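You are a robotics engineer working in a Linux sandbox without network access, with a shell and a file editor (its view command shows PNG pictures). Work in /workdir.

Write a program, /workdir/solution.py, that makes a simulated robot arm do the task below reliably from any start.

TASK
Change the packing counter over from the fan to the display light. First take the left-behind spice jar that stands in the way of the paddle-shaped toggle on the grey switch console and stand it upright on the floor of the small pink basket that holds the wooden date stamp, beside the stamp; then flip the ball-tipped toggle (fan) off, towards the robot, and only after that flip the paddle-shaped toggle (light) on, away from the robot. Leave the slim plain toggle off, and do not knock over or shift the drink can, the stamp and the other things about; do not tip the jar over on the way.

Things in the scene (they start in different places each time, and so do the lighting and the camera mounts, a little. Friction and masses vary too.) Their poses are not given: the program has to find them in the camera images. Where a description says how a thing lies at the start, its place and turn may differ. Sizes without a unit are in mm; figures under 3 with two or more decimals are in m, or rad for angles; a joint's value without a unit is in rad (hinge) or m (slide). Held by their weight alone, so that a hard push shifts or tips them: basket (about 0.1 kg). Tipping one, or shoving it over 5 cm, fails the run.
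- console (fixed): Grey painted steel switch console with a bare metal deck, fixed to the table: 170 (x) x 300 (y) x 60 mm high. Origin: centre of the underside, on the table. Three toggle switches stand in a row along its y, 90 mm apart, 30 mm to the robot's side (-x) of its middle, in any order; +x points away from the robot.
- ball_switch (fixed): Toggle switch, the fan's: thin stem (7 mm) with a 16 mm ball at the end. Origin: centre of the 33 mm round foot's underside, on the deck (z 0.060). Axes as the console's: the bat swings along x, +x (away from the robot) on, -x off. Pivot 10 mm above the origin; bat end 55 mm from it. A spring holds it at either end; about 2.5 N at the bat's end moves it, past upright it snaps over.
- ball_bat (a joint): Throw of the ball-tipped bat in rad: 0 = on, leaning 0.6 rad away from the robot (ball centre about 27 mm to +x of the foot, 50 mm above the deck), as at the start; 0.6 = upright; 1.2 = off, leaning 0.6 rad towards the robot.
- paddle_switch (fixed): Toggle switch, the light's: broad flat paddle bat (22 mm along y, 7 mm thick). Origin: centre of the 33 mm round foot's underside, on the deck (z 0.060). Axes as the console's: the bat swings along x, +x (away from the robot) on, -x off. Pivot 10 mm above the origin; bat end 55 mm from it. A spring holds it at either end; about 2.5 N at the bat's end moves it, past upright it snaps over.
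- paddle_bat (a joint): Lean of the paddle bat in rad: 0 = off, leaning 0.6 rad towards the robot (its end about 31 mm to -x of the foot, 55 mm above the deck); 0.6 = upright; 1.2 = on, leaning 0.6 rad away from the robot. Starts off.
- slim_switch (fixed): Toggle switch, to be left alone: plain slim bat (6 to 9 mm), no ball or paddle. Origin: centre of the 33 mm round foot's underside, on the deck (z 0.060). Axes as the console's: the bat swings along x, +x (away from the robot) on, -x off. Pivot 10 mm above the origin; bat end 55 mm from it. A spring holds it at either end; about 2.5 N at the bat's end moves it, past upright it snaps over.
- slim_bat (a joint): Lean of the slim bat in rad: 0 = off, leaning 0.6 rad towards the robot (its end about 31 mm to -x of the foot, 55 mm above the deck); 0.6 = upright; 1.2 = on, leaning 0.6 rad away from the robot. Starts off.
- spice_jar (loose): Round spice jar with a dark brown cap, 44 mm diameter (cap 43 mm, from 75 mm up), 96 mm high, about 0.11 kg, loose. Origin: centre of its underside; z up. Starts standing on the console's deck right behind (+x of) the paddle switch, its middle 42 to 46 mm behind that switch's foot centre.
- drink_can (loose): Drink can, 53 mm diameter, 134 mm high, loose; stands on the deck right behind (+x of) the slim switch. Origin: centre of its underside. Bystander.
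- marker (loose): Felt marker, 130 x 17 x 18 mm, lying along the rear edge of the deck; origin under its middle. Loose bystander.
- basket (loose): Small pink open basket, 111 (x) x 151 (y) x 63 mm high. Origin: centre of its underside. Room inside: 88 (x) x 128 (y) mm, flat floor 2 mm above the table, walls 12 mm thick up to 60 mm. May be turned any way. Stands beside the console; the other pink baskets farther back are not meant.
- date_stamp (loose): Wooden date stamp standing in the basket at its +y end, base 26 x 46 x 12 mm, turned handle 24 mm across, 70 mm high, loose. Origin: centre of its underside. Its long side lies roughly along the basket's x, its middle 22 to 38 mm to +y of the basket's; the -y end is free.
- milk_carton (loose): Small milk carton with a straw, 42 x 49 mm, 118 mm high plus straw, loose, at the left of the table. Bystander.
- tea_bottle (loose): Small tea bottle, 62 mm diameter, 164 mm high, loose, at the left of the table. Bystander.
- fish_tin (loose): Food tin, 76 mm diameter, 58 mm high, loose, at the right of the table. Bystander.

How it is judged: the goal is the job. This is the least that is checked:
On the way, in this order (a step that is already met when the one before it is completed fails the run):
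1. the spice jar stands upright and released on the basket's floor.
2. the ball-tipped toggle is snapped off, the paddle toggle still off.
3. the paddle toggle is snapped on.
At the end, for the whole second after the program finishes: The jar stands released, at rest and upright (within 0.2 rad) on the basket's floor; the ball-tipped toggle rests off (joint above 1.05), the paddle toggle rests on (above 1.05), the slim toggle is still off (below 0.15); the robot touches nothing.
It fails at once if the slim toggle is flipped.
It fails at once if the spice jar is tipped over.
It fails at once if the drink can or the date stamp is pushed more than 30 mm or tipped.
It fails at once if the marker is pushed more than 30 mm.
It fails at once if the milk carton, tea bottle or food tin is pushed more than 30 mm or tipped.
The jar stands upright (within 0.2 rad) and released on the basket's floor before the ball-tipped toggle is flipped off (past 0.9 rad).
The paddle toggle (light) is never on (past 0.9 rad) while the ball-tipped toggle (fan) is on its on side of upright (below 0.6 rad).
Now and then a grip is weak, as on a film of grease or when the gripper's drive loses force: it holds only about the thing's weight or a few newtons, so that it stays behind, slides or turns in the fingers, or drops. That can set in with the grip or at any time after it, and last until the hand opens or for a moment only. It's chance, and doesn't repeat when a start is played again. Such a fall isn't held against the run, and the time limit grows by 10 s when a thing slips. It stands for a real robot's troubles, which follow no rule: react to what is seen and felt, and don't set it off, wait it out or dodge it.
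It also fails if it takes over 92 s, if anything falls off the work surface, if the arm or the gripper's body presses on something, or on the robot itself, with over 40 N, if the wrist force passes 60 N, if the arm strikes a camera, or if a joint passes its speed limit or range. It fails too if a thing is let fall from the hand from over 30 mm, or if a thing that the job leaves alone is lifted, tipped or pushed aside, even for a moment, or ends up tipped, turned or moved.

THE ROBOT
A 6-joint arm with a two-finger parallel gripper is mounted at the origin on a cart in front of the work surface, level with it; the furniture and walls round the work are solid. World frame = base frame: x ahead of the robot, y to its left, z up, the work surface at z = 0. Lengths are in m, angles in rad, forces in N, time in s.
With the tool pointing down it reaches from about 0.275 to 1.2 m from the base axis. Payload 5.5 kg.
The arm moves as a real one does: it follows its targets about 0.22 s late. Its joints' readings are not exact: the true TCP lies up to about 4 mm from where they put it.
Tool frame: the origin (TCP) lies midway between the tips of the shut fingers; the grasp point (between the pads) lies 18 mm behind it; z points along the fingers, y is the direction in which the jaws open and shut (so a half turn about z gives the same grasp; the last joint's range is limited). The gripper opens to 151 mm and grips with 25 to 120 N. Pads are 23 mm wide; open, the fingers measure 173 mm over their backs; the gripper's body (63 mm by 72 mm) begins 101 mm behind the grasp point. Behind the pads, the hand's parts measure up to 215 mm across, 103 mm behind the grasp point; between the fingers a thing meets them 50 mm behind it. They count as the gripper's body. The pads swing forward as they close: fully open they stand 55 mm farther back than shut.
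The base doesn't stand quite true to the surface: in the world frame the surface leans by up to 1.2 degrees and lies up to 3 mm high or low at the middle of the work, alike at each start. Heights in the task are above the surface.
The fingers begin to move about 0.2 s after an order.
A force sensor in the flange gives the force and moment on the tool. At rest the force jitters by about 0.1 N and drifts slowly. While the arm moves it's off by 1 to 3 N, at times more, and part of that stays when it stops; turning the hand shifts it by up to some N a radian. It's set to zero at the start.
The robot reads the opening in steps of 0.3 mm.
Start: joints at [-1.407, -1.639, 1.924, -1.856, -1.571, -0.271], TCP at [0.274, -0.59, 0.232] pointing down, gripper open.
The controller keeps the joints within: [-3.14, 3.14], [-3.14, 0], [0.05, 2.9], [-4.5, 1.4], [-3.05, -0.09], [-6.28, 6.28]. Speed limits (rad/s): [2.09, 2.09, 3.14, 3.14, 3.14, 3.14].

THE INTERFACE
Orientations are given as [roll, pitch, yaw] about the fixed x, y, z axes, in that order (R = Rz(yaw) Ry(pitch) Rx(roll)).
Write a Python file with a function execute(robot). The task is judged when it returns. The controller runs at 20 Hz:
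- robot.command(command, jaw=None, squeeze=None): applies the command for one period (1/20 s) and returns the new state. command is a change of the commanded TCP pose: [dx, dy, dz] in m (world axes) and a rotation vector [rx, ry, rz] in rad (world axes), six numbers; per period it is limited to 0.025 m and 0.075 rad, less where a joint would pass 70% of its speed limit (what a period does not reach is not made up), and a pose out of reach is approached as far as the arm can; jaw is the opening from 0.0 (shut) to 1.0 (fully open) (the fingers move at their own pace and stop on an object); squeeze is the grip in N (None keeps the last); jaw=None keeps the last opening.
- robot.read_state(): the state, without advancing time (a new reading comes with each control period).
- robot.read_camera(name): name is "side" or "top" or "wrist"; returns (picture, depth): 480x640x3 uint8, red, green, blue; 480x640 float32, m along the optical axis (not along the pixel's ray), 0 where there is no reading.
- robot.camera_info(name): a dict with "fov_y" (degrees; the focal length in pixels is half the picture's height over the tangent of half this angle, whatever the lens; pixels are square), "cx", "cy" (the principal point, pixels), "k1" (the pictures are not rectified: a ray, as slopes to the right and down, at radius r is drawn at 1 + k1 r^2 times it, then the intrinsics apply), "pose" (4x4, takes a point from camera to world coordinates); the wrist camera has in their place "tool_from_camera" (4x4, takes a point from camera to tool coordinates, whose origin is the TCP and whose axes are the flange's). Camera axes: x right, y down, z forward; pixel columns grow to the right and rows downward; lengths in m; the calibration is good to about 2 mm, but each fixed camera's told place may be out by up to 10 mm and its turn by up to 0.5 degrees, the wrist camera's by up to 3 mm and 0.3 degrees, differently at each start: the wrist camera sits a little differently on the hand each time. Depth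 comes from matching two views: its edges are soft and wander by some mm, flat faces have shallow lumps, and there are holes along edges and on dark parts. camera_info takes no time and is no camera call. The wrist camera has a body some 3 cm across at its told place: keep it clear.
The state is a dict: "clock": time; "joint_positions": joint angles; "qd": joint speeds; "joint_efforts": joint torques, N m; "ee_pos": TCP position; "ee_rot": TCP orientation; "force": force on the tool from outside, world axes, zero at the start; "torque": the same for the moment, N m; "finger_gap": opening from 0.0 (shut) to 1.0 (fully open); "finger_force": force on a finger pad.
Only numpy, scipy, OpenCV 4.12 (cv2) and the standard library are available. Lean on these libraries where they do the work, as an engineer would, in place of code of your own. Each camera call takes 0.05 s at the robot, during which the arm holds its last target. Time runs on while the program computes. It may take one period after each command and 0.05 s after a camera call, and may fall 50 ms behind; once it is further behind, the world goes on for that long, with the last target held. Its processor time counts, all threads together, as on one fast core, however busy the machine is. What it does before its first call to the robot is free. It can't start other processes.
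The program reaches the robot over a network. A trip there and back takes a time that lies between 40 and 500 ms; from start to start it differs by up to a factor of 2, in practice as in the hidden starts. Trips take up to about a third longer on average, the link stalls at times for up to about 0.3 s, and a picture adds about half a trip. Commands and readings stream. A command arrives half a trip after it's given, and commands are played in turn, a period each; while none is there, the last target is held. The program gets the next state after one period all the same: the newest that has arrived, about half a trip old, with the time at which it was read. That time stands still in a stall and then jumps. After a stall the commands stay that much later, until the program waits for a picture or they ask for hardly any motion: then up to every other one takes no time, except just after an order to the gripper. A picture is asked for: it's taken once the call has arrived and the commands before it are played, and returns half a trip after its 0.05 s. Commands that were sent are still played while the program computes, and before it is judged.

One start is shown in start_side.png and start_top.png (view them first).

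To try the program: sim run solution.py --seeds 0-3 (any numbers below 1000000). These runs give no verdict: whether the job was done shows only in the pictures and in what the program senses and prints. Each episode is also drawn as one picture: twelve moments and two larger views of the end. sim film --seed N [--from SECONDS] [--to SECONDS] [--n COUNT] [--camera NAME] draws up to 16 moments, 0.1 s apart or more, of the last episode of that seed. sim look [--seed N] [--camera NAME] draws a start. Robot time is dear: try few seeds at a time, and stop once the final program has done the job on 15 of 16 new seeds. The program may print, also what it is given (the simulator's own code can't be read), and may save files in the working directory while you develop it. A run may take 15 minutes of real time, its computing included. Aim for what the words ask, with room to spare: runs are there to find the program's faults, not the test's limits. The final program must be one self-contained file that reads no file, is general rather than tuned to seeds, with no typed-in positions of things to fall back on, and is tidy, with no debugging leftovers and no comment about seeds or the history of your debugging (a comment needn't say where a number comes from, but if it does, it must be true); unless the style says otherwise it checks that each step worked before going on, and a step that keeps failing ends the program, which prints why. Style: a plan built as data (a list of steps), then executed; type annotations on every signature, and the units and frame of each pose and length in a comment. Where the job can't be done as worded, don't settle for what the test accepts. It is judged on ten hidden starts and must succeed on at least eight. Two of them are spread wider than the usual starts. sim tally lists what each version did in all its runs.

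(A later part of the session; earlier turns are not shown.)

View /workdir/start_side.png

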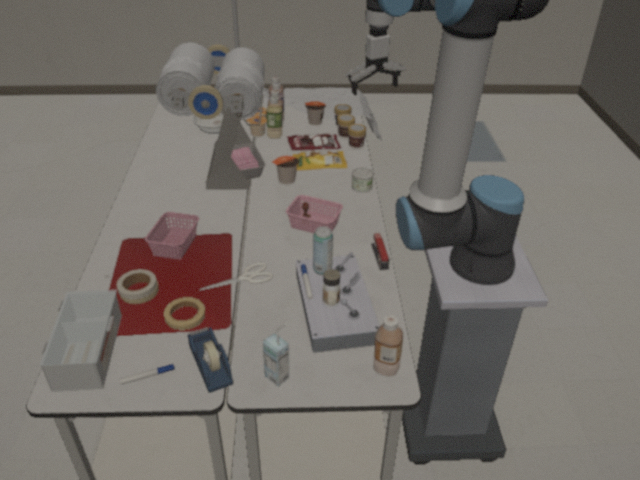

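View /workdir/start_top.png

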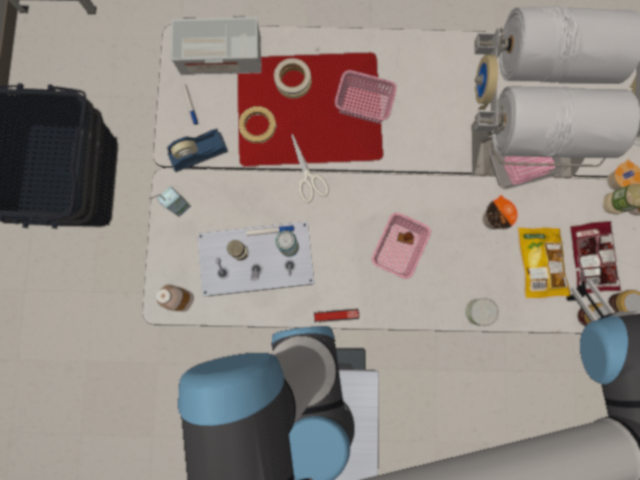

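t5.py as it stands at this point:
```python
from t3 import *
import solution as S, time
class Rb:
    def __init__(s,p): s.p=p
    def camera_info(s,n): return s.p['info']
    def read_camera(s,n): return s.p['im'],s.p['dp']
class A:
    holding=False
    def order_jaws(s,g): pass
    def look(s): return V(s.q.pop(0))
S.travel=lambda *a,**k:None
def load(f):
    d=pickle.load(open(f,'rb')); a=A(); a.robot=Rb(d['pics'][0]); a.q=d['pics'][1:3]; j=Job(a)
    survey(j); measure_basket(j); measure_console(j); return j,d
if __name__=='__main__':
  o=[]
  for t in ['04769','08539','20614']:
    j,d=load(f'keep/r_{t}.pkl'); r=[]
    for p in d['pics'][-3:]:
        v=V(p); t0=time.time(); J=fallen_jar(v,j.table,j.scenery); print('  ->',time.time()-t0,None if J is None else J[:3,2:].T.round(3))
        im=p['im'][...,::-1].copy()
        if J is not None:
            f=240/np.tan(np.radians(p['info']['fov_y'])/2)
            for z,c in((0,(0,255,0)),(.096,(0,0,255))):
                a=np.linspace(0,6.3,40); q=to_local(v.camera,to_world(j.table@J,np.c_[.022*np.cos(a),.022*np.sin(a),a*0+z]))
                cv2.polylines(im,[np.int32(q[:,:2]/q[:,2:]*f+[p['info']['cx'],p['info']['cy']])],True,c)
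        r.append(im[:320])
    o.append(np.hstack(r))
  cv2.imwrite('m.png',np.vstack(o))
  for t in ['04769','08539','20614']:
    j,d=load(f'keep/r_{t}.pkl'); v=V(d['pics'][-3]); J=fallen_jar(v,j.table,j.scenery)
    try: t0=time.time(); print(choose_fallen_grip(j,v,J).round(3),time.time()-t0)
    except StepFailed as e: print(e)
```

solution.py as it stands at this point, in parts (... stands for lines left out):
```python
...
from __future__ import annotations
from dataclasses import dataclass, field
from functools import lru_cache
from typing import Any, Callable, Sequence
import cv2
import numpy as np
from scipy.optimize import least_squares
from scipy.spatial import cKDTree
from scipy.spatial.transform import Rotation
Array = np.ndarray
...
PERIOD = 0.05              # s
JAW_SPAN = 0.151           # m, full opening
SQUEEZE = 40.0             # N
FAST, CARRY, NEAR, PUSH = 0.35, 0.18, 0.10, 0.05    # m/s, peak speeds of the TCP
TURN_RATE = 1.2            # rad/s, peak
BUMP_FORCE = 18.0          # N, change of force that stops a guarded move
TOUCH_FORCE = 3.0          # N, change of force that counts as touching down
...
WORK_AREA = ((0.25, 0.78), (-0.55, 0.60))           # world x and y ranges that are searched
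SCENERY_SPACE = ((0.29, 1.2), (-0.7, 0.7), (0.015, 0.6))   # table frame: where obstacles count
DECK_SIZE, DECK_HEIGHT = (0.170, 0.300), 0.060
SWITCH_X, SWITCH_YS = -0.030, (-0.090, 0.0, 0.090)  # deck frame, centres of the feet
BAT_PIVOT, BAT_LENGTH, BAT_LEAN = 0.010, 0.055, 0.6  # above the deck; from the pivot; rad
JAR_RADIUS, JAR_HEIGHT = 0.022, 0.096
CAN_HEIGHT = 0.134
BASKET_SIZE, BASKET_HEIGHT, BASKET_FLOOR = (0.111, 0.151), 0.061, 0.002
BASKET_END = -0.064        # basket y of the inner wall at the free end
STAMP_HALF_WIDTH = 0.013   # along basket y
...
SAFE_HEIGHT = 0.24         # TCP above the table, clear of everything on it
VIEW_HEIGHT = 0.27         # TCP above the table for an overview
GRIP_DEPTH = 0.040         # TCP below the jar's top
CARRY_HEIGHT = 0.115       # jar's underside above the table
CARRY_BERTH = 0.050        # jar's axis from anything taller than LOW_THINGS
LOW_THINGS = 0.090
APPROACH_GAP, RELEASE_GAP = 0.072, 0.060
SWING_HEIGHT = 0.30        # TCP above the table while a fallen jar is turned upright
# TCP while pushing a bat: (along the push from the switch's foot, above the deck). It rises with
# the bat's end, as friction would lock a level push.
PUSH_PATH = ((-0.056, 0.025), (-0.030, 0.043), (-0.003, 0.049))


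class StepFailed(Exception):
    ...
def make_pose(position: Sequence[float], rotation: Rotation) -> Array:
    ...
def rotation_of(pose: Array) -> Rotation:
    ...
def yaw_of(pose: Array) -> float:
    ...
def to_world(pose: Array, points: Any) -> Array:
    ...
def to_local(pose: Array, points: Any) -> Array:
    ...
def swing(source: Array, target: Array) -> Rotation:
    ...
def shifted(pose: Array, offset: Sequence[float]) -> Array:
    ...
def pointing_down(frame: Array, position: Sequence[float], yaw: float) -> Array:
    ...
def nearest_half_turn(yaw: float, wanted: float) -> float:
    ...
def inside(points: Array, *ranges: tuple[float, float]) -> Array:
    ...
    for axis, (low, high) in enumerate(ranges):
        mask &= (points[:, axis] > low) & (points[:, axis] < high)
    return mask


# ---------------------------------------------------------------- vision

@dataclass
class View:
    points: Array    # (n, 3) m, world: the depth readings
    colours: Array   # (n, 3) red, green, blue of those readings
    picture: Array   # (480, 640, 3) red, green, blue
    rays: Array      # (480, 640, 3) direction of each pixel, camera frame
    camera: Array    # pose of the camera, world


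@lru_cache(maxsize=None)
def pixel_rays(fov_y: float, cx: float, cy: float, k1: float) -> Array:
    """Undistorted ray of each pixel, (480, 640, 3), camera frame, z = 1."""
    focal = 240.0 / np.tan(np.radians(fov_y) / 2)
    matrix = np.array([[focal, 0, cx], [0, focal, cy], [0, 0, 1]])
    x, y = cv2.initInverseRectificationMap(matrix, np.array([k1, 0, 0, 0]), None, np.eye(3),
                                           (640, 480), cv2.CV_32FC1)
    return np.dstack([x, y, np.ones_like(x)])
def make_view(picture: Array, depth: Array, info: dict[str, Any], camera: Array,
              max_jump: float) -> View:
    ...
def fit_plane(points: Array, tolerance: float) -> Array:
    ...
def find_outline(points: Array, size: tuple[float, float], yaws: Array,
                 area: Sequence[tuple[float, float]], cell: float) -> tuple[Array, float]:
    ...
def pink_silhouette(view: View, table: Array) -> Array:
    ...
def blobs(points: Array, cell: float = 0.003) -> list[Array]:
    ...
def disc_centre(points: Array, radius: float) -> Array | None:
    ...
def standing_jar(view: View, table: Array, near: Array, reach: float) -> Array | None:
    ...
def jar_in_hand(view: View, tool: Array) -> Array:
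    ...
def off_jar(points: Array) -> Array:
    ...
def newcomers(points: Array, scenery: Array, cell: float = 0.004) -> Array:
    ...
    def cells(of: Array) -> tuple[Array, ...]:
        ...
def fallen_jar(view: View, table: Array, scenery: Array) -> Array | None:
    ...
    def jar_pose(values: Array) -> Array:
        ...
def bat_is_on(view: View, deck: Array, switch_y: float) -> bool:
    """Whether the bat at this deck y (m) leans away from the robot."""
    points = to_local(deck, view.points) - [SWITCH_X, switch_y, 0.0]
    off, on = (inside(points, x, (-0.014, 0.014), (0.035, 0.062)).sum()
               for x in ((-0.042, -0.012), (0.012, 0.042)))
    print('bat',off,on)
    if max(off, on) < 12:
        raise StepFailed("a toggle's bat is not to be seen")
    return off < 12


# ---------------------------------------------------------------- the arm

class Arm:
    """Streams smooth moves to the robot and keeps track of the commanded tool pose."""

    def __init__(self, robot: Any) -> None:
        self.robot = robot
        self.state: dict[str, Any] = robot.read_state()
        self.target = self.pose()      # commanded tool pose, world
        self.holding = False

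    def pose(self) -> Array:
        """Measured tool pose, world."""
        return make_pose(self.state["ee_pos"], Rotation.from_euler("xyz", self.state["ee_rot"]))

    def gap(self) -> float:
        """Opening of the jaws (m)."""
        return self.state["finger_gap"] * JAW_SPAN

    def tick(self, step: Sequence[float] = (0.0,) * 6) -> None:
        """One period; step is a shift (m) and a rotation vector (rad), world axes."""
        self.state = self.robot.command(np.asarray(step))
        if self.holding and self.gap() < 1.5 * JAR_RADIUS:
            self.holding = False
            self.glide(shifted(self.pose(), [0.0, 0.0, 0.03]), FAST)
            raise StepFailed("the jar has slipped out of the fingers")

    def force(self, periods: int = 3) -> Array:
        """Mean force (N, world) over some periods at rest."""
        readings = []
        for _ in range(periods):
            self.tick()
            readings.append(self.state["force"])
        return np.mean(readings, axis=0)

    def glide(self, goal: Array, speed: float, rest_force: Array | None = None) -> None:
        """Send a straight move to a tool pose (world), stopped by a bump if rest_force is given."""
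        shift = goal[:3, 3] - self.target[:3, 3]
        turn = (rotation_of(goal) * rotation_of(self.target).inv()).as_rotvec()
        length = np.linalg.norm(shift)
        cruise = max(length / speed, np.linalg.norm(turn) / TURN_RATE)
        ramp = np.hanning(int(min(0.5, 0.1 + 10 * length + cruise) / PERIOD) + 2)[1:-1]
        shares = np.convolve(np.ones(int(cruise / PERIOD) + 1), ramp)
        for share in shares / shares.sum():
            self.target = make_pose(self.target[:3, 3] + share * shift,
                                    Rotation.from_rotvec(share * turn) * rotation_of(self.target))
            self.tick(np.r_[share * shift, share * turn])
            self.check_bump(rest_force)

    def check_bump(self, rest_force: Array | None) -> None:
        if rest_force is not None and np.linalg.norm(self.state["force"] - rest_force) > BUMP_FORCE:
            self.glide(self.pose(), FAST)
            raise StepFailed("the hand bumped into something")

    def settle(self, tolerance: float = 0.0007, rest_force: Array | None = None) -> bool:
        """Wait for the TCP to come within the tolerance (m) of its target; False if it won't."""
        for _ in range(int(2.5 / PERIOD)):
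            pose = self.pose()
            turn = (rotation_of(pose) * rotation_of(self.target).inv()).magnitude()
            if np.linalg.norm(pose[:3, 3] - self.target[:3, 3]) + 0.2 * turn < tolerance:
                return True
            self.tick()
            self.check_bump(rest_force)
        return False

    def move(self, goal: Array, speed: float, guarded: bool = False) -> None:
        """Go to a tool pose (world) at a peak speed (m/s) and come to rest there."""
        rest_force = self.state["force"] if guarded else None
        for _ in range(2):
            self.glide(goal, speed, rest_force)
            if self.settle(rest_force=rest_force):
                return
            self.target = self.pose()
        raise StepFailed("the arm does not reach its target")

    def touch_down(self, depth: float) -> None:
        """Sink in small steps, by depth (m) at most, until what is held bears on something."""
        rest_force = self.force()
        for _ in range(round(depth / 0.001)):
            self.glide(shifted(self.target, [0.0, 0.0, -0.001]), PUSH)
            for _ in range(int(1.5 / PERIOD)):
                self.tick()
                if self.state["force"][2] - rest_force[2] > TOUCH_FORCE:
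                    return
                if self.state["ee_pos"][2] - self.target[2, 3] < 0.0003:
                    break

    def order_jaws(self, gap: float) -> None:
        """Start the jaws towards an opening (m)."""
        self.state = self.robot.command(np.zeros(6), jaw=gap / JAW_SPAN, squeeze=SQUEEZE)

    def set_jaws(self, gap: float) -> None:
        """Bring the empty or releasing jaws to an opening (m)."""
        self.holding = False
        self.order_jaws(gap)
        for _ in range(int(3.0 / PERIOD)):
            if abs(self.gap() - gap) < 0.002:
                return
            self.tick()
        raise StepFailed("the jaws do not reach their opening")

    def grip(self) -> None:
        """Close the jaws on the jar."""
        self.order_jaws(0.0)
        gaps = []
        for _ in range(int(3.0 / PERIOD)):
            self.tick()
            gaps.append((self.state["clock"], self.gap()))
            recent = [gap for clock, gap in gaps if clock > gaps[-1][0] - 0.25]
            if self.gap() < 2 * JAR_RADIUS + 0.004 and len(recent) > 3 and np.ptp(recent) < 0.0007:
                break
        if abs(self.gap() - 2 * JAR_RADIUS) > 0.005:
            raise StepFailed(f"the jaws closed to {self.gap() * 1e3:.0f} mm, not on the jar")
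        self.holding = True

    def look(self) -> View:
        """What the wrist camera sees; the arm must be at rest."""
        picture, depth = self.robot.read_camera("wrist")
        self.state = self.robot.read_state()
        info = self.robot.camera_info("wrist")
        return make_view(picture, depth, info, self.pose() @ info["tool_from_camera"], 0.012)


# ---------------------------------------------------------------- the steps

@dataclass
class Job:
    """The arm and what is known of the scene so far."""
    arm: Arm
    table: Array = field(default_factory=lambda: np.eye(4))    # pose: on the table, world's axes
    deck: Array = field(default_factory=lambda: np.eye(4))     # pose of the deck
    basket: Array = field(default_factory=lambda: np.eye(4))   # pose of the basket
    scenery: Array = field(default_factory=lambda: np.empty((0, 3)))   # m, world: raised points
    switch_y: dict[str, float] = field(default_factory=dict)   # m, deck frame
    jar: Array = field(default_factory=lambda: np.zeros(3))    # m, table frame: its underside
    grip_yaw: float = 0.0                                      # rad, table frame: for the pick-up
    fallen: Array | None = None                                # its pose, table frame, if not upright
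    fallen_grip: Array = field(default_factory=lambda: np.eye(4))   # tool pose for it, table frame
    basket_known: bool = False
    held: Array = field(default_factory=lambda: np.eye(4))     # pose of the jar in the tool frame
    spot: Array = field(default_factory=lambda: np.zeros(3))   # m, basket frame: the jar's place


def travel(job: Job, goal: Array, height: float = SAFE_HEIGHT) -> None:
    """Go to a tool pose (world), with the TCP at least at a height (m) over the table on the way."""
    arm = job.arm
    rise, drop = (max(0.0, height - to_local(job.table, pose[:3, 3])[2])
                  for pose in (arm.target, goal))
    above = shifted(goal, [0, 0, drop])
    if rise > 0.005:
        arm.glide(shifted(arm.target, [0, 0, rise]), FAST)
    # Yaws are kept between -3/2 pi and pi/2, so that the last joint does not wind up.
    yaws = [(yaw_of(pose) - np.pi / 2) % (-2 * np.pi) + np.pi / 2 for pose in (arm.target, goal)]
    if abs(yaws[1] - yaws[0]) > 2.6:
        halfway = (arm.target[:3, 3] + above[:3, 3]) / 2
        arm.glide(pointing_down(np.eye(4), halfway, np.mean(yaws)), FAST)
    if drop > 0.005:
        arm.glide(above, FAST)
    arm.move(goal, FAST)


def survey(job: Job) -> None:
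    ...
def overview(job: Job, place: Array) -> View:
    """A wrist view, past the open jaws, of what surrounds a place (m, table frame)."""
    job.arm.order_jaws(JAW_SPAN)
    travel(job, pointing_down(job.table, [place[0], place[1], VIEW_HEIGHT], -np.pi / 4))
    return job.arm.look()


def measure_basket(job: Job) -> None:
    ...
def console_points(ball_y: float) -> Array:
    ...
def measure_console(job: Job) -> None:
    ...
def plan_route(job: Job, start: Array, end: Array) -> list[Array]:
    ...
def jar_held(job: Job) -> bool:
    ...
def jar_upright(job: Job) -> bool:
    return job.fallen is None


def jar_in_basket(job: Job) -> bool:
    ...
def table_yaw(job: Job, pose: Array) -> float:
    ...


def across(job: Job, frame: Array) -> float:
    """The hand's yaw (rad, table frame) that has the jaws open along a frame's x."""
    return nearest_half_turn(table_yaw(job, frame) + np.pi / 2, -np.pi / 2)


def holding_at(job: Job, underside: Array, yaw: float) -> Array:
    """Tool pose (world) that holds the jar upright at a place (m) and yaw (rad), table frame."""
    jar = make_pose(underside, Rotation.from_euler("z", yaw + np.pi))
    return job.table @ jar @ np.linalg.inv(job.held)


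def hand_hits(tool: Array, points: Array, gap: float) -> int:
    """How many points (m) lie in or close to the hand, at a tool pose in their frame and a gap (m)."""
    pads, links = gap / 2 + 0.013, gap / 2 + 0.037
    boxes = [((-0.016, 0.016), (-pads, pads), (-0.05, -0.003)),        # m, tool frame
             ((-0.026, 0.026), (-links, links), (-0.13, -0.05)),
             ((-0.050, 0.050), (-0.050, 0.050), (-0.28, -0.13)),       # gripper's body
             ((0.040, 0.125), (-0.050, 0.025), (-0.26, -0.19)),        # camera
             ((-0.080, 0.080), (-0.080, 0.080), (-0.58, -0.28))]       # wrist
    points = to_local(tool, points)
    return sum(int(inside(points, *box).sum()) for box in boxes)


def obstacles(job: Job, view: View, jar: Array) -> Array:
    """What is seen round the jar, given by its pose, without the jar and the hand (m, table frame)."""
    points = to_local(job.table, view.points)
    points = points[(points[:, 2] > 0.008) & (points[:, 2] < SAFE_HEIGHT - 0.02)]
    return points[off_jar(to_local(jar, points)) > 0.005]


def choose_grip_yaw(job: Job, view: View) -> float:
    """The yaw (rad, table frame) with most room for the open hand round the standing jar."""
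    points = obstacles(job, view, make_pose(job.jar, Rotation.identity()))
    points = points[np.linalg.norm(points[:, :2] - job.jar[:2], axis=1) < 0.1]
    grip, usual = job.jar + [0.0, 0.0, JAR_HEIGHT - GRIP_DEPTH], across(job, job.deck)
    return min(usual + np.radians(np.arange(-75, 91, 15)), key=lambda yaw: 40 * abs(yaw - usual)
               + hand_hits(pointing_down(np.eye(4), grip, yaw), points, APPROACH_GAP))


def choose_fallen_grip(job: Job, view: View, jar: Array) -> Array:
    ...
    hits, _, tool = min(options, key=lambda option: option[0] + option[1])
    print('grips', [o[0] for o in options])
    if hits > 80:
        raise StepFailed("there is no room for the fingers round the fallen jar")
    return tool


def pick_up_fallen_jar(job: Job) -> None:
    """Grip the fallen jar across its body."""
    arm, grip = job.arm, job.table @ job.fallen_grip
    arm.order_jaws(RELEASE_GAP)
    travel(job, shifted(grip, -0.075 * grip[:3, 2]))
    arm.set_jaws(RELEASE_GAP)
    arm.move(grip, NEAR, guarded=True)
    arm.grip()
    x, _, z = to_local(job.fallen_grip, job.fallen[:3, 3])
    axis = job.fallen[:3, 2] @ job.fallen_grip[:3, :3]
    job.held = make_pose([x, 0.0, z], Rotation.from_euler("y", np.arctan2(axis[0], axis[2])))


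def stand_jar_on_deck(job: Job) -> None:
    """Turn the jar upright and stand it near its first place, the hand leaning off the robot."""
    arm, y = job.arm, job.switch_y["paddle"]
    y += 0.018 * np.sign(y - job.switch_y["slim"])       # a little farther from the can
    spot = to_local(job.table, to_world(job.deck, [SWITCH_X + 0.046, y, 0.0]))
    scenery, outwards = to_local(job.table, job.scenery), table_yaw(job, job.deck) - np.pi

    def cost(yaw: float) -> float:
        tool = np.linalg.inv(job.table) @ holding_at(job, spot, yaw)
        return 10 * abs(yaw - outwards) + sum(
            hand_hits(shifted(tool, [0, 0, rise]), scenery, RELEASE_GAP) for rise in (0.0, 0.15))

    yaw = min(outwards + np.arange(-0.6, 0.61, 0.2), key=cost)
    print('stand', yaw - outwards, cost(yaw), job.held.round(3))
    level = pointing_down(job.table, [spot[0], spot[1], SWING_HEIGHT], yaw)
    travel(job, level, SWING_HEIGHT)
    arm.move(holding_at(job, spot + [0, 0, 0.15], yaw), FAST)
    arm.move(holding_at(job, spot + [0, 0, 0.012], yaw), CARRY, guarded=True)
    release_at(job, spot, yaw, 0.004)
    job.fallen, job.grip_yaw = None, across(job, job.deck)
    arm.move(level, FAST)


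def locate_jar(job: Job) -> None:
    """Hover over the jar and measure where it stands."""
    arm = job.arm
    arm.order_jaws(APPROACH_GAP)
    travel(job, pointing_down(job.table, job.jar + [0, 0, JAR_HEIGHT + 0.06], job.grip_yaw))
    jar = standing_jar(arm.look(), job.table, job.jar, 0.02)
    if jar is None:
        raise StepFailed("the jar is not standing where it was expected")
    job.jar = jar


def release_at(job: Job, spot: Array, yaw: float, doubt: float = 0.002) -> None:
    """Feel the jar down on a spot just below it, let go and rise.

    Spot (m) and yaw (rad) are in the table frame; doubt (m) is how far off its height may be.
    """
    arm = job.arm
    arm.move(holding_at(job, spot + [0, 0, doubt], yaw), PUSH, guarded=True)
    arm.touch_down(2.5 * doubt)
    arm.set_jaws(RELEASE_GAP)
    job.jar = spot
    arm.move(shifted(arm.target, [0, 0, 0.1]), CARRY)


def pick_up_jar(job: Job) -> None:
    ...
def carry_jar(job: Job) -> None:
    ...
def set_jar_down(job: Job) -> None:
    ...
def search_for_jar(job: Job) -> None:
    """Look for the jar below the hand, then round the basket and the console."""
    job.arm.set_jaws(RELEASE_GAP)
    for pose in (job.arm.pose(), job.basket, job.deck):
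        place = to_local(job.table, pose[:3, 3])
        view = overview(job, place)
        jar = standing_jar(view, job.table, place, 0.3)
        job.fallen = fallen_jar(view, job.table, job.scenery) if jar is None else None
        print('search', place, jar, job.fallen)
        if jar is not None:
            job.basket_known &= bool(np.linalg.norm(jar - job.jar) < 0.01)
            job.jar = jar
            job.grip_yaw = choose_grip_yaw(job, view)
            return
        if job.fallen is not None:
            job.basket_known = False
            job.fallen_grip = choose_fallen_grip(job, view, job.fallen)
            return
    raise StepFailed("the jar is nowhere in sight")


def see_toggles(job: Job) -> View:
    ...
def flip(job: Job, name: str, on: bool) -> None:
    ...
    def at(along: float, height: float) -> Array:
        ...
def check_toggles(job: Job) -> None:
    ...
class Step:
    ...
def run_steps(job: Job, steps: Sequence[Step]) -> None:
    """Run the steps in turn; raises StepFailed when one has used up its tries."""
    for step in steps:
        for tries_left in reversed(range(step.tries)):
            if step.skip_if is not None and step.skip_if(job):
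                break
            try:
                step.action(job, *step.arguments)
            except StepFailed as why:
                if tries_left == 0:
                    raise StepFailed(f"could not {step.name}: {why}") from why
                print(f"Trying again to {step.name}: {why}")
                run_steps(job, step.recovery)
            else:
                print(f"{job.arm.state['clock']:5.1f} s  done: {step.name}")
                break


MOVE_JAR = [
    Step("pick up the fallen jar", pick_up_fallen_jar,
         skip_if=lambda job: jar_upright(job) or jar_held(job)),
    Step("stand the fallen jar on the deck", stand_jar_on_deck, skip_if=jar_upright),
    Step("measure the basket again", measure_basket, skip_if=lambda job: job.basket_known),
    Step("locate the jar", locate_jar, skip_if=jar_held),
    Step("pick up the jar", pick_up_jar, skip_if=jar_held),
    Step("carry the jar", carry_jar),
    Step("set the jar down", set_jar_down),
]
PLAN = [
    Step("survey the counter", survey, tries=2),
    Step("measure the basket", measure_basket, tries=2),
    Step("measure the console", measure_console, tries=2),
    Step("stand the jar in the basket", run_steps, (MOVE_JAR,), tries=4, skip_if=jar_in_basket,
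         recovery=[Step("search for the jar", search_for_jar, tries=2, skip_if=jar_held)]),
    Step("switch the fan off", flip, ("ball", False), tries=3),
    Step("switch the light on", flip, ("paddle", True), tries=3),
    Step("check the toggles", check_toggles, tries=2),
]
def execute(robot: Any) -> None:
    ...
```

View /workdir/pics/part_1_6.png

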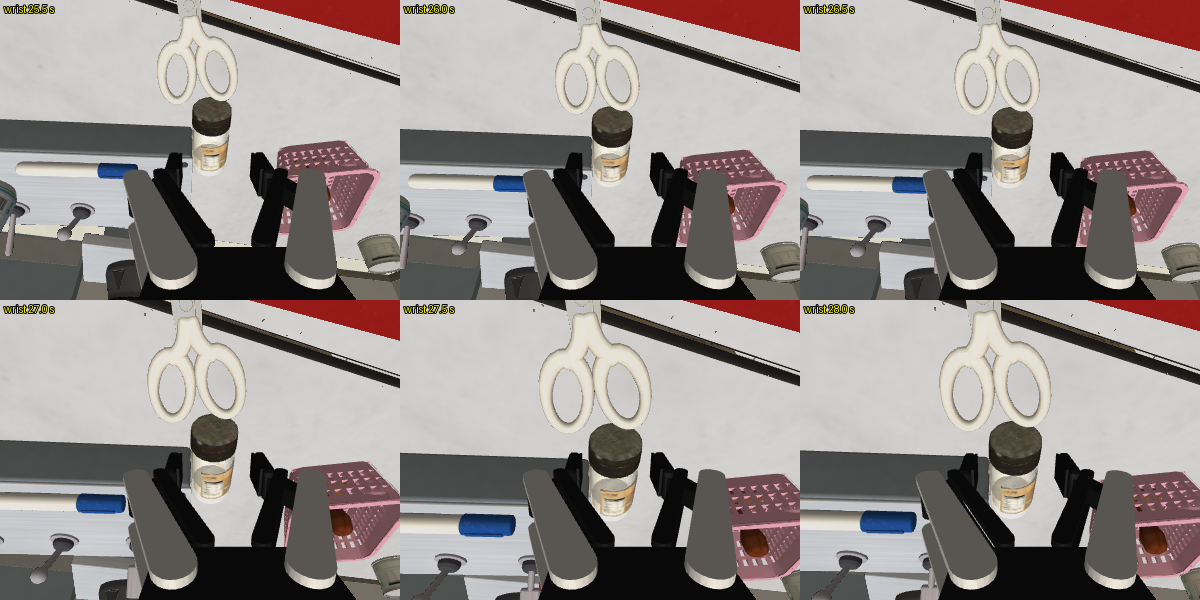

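```bash
cd /workdir; cp data/r_04769.pkl keep/b4.pkl; cp data/r_08539.pkl keep/b5.pkl;  cp data/r_20614.pkl keep/b6.pkl; python3 - <<'E'
s=open('solution.py').read()
def rep(a,b):
    global s
    assert s.count(a)==1,(a,s.count(a)); s=s.replace(a,b)
rep('''    def touch_down(self, depth: float) -> None:
        """Sink in small steps, by depth (m) at most, until what is held bears on something."""''',
'''    def touch_down(self, depth: float, stride: float) -> None:
        """Sink in strides (m), by depth (m) at most, until what is held bears on something."""''')
rep('round(depth / 0.001)','round(depth / stride)'); rep('[0.0, 0.0, -0.001]','[0.0, 0.0, -stride]')
rep('arm.touch_down(2.5 * doubt)','arm.touch_down(2.5 * doubt, max(0.001, doubt / 5))')
rep('''def travel(job''','''def rise_to(job: Job, height: float) -> None:
    """Lift the TCP straight up to a height (m) over the table, if it is lower."""
    rise = height - to_local(job.table, job.arm.target[:3, 3])[2]
    if rise > 0.005:
        job.arm.glide(shifted(job.arm.target, [0, 0, rise]), FAST)


def travel(job''')
rep('''    rise, drop = (max(0.0, height - to_local(job.table, pose[:3, 3])[2])
                  for pose in (arm.target, goal))
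    above = shifted(goal, [0, 0, drop])
    if rise > 0.005:
        arm.glide(shifted(arm.target, [0, 0, rise]), FAST)
''','''    drop = max(0.0, height - to_local(job.table, goal[:3, 3])[2])
    above = shifted(goal, [0, 0, drop])
    rise_to(job, height)
''')
rep('''    job.arm.order_jaws(JAW_SPAN)
    travel(job, pointing_down(job.table, [place[0], place[1], VIEW_HEIGHT], -np.pi / 4))
''','''    rise_to(job, SAFE_HEIGHT)
    job.arm.order_jaws(JAW_SPAN)
    travel(job, pointing_down(job.table, [place[0], place[1], VIEW_HEIGHT], -np.pi / 4))
    job.arm.set_jaws(JAW_SPAN)
''')
rep('''    pads, links = gap / 2 + 0.013, gap / 2 + 0.037
    boxes = [((-0.016, 0.016), (-pads, pads), (-0.05, -0.003)),        # m, tool frame
             ((-0.026, 0.026), (-links, links), (-0.13, -0.05)),
             ((-0.050, 0.050), (-0.050, 0.050), (-0.28, -0.13)),       # gripper's body
             ((0.040, 0.125), (-0.050, 0.025), (-0.26, -0.19)),        # camera
             ((-0.080, 0.080), (-0.080, 0.080), (-0.58, -0.28))]       # wrist
''','''    pads, knuckles, links = gap / 2 + np.array([0.013, 0.027, 0.037])
    boxes = [((-0.016, 0.016), (-pads, pads), (-0.035, -0.003)),       # m, tool frame
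             ((-0.020, 0.020), (-knuckles, knuckles), (-0.05, -0.035)),
             ((-0.026, 0.026), (-links, links), (-0.13, -0.05)),
             ((-0.050, 0.050), (-0.050, 0.050), (-0.28, -0.13)),       # gripper's body
             ((0.040, 0.125), (-0.050, 0.025), (-0.26, -0.19)),        # camera
             ((-0.070, 0.070), (-0.090, 0.090), (-0.58, -0.28)),       # wrist
             ((0.070, 0.250), (-0.250, 0.250), (-0.60, -0.35))]        # forearm's end
''')
rep('''    points = to_local(job.table, view.points)
    points = points[(points[:, 2] > 0.008) & (points[:, 2] < SAFE_HEIGHT - 0.02)]
''','''    console = to_world(job.deck, console_points(job.switch_y["ball"]))
    points = to_local(job.table, np.vstack([view.points, np.repeat(console, 15, axis=0)]))
    points = points[(points[:, 2] > 0.008) & (points[:, 2] < SAFE_HEIGHT - 0.02)]
''')
rep('''    """What is seen round the jar, given by its pose, without the jar and the hand (m, table frame)."""''',
'''    """Points (m) of the things round the jar, which is given by its pose; all in the table frame.

    The console's known shape is added, weighted to count about as much as what is seen.
    """''')
a=s.index('def pick_up_fallen_jar('); b=s.index('def locate_jar(')
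s=s[:a]+'''def plan_righting(job: Job, view: View, jar: Array) -> Righting:
    """Choose the grip on the fallen jar (pose, table frame) and a free spot to stand it on."""
    grip = choose_fallen_grip(job, view, jar)
    x, _, z = to_local(grip, jar[:3, 3])
    axis = jar[:3, 2] @ grip[:3, :3]
    # The hand leans by MAX_LEAN at most; the jar rights itself from the little that may be left.
    pitch = max(np.arctan2(axis[0], axis[2]) % (2 * np.pi), np.pi - MAX_LEAN)
    held = make_pose([x, 0.0, z], Rotation.from_euler("y", pitch))

    seen = to_local(job.table, view.points[::5])
    seen = seen[(seen[:, 2] < SAFE_HEIGHT - 0.02) & (off_jar(to_local(jar, seen)) > 0.008)]
    level = np.abs(seen[:, 2] - np.median(seen[np.abs(seen[:, 2]) < 0.01, 2])) < 0.004
    scenery = to_local(job.table, job.scenery)
    spots = np.mgrid[0.36:0.68:0.02, -0.4:0.45:0.02].reshape(2, -1).T
    room = cKDTree(np.vstack([seen[~level], scenery])[:, :2]).query(spots)[0]
    spots = spots[(room > JAR_RADIUS + 0.02) & (cKDTree(seen[level, :2]).query(spots)[0] < 0.005)]
    scenery = np.vstack([scenery[::3], seen[seen[:, 2] > 0.015][::3]])
    for spot in sorted(spots, key=lambda spot: np.linalg.norm(spot - jar[:2, 3]))[:80:2]:
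        for turn in (0.0, -0.3, 0.3, -0.6, 0.6):
            yaw = np.arctan2(spot[1], spot[0]) - np.pi + turn      # leaning off the robot
            tool = holding_at(held, np.append(spot, 0.0), yaw)
            if not any(hand_hits(shifted(tool, [0, 0, rise]), scenery, APPROACH_GAP) > 2
                       for rise in (0.0, 0.1, 0.2)):
                print('right', spot, turn, pitch)
                return Righting(grip, held, np.append(spot, 0.0), yaw)
    raise StepFailed("there is no room to stand the fallen jar up")


def pick_up_fallen_jar(job: Job) -> None:
    """Grip the fallen jar across its body."""
    arm, grip = job.arm, job.table @ job.righting.grip
    arm.order_jaws(RELEASE_GAP)
    travel(job, shifted(grip, -0.075 * grip[:3, 2]))
    arm.set_jaws(RELEASE_GAP)
    arm.move(grip, NEAR, guarded=True)
    arm.grip()
    job.held = job.righting.held


def stand_jar_up(job: Job) -> None:
    """Turn the jar upright high over its spot and stand it there; locate_jar sees if it stands."""
    arm, spot, yaw = job.arm, job.righting.spot, job.righting.yaw
    level = pointing_down(job.table, [spot[0], spot[1], SWING_HEIGHT], yaw)
    travel(job, level, SWING_HEIGHT)
    arm.move(job.table @ holding_at(job.held, spot + [0, 0, 0.21], yaw), FAST)
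    arm.move(job.table @ holding_at(job.held, spot + [0, 0, 0.025], yaw), CARRY, guarded=True)
    release_at(job, spot, yaw, 0.012)
    job.righting = None
    rise_to(job, SWING_HEIGHT)
    arm.move(level, FAST)


'''+s[b:]
rep('''def holding_at(job: Job, underside: Array, yaw: float) -> Array:
    """Tool pose (world) that holds the jar upright at a place (m) and yaw (rad), table frame."""
    jar = make_pose(underside, Rotation.from_euler("z", yaw + np.pi))
    return job.table @ jar @ np.linalg.inv(job.held)
''','''def holding_at(held: Array, underside: Array, yaw: float) -> Array:
    """Tool pose that has the jar upright at a place (m), the hand at a yaw (rad); table frame.

    held is the jar's pose in the tool frame.
    """
    return make_pose(underside, Rotation.from_euler("z", yaw + np.pi)) @ np.linalg.inv(held)
''')
s=s.replace('holding_at(job, ','job.table @ holding_at(job.held, ')
rep('''    fallen: Array | None = None                                # its pose, table frame, if not upright
    fallen_grip: Array = field(default_factory=lambda: np.eye(4))   # tool pose for it, table frame
''','''    righting: Righting | None = None                           # set while the jar is not upright
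''')
rep('''@dataclass
class Job:''','''@dataclass
class Righting:
    """How a fallen jar is to be stood up."""
    grip: Array      # tool pose, table frame
    held: Array      # pose of the jar, tool frame
    spot: Array      # m, table frame: where it is to stand
    yaw: float       # rad, table frame: of the hand there


@dataclass
class Job:''')
rep('job.fallen is None','job.righting is None')
a=s.index("        job.fallen = fallen_jar("); b=s.index('    raise StepFailed("the jar is nowhere')
s=s[:a]+'''        if jar is not None:
            job.basket_known &= bool(np.linalg.norm(jar - job.jar) < 0.01)
            job.jar, job.righting = jar, None
            job.grip_yaw = choose_grip_yaw(job, view)
            return
        jar = fallen_jar(view, job.table, job.scenery)
        if jar is not None:
            job.basket_known = False
            job.righting = plan_righting(job, view, jar)
            job.jar = job.righting.spot
            job.grip_yaw = choose_grip_yaw(job, view, jar)
            return
'''+s[b:]
rep('''def choose_grip_yaw(job: Job, view: View) -> float:
    """The yaw (rad, table frame) with most room for the open hand round the standing jar."""
    points = obstacles(job, view, make_pose(job.jar, Rotation.identity()))
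''','''def choose_grip_yaw(job: Job, points: Array) -> float:
    """The yaw (rad) with most room round the standing jar, among obstacles (m); table frame."""
''')
rep('choose_grip_yaw(job, view)','choose_grip_yaw(\n                job, obstacles(job, view, make_pose(jar, Rotation.identity())))')
rep('choose_grip_yaw(job, view, jar)','choose_grip_yaw(job, obstacles(job, view, jar))')
rep('"stand the fallen jar on the deck", stand_jar_on_deck','"stand the fallen jar up", stand_jar_up')
rep('SWING_HEIGHT = 0.30 ','MAX_LEAN = 1.42            # rad, of the hand from pointing down\nSWING_HEIGHT = 0.30 ')
open('solution.py','w').write(s)
E
cat > t6.py <<'E'
from t5 import *
for t,i in [('r_04769',-3),('r_08539',-3),('r_20614',-3),('b4',-1),('b5',-1),('b6',-1)]:
    try: j,d=load(f'keep/{t}.pkl')
    except Exception as e: print(t,e); continue
    v=V(d['pics'][i]); J=fallen_jar(v,j.table,j.scenery); t0=time.time()
    try: plan_righting(j,v,J)
    except StepFailed as e: print(e)
    print(t,time.time()-t0)
E
python3 t6.py | grep -v -e ^ba -e ^deck
```

```text
r_04769 'A' object has no attribute 'target'
r_08539 'A' object has no attribute 'target'
r_20614 'A' object has no attribute 'target'
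b4 'A' object has no attribute 'target'
b5 'A' object has no attribute 'target'
b6 'A' object has no attribute 'target'
```

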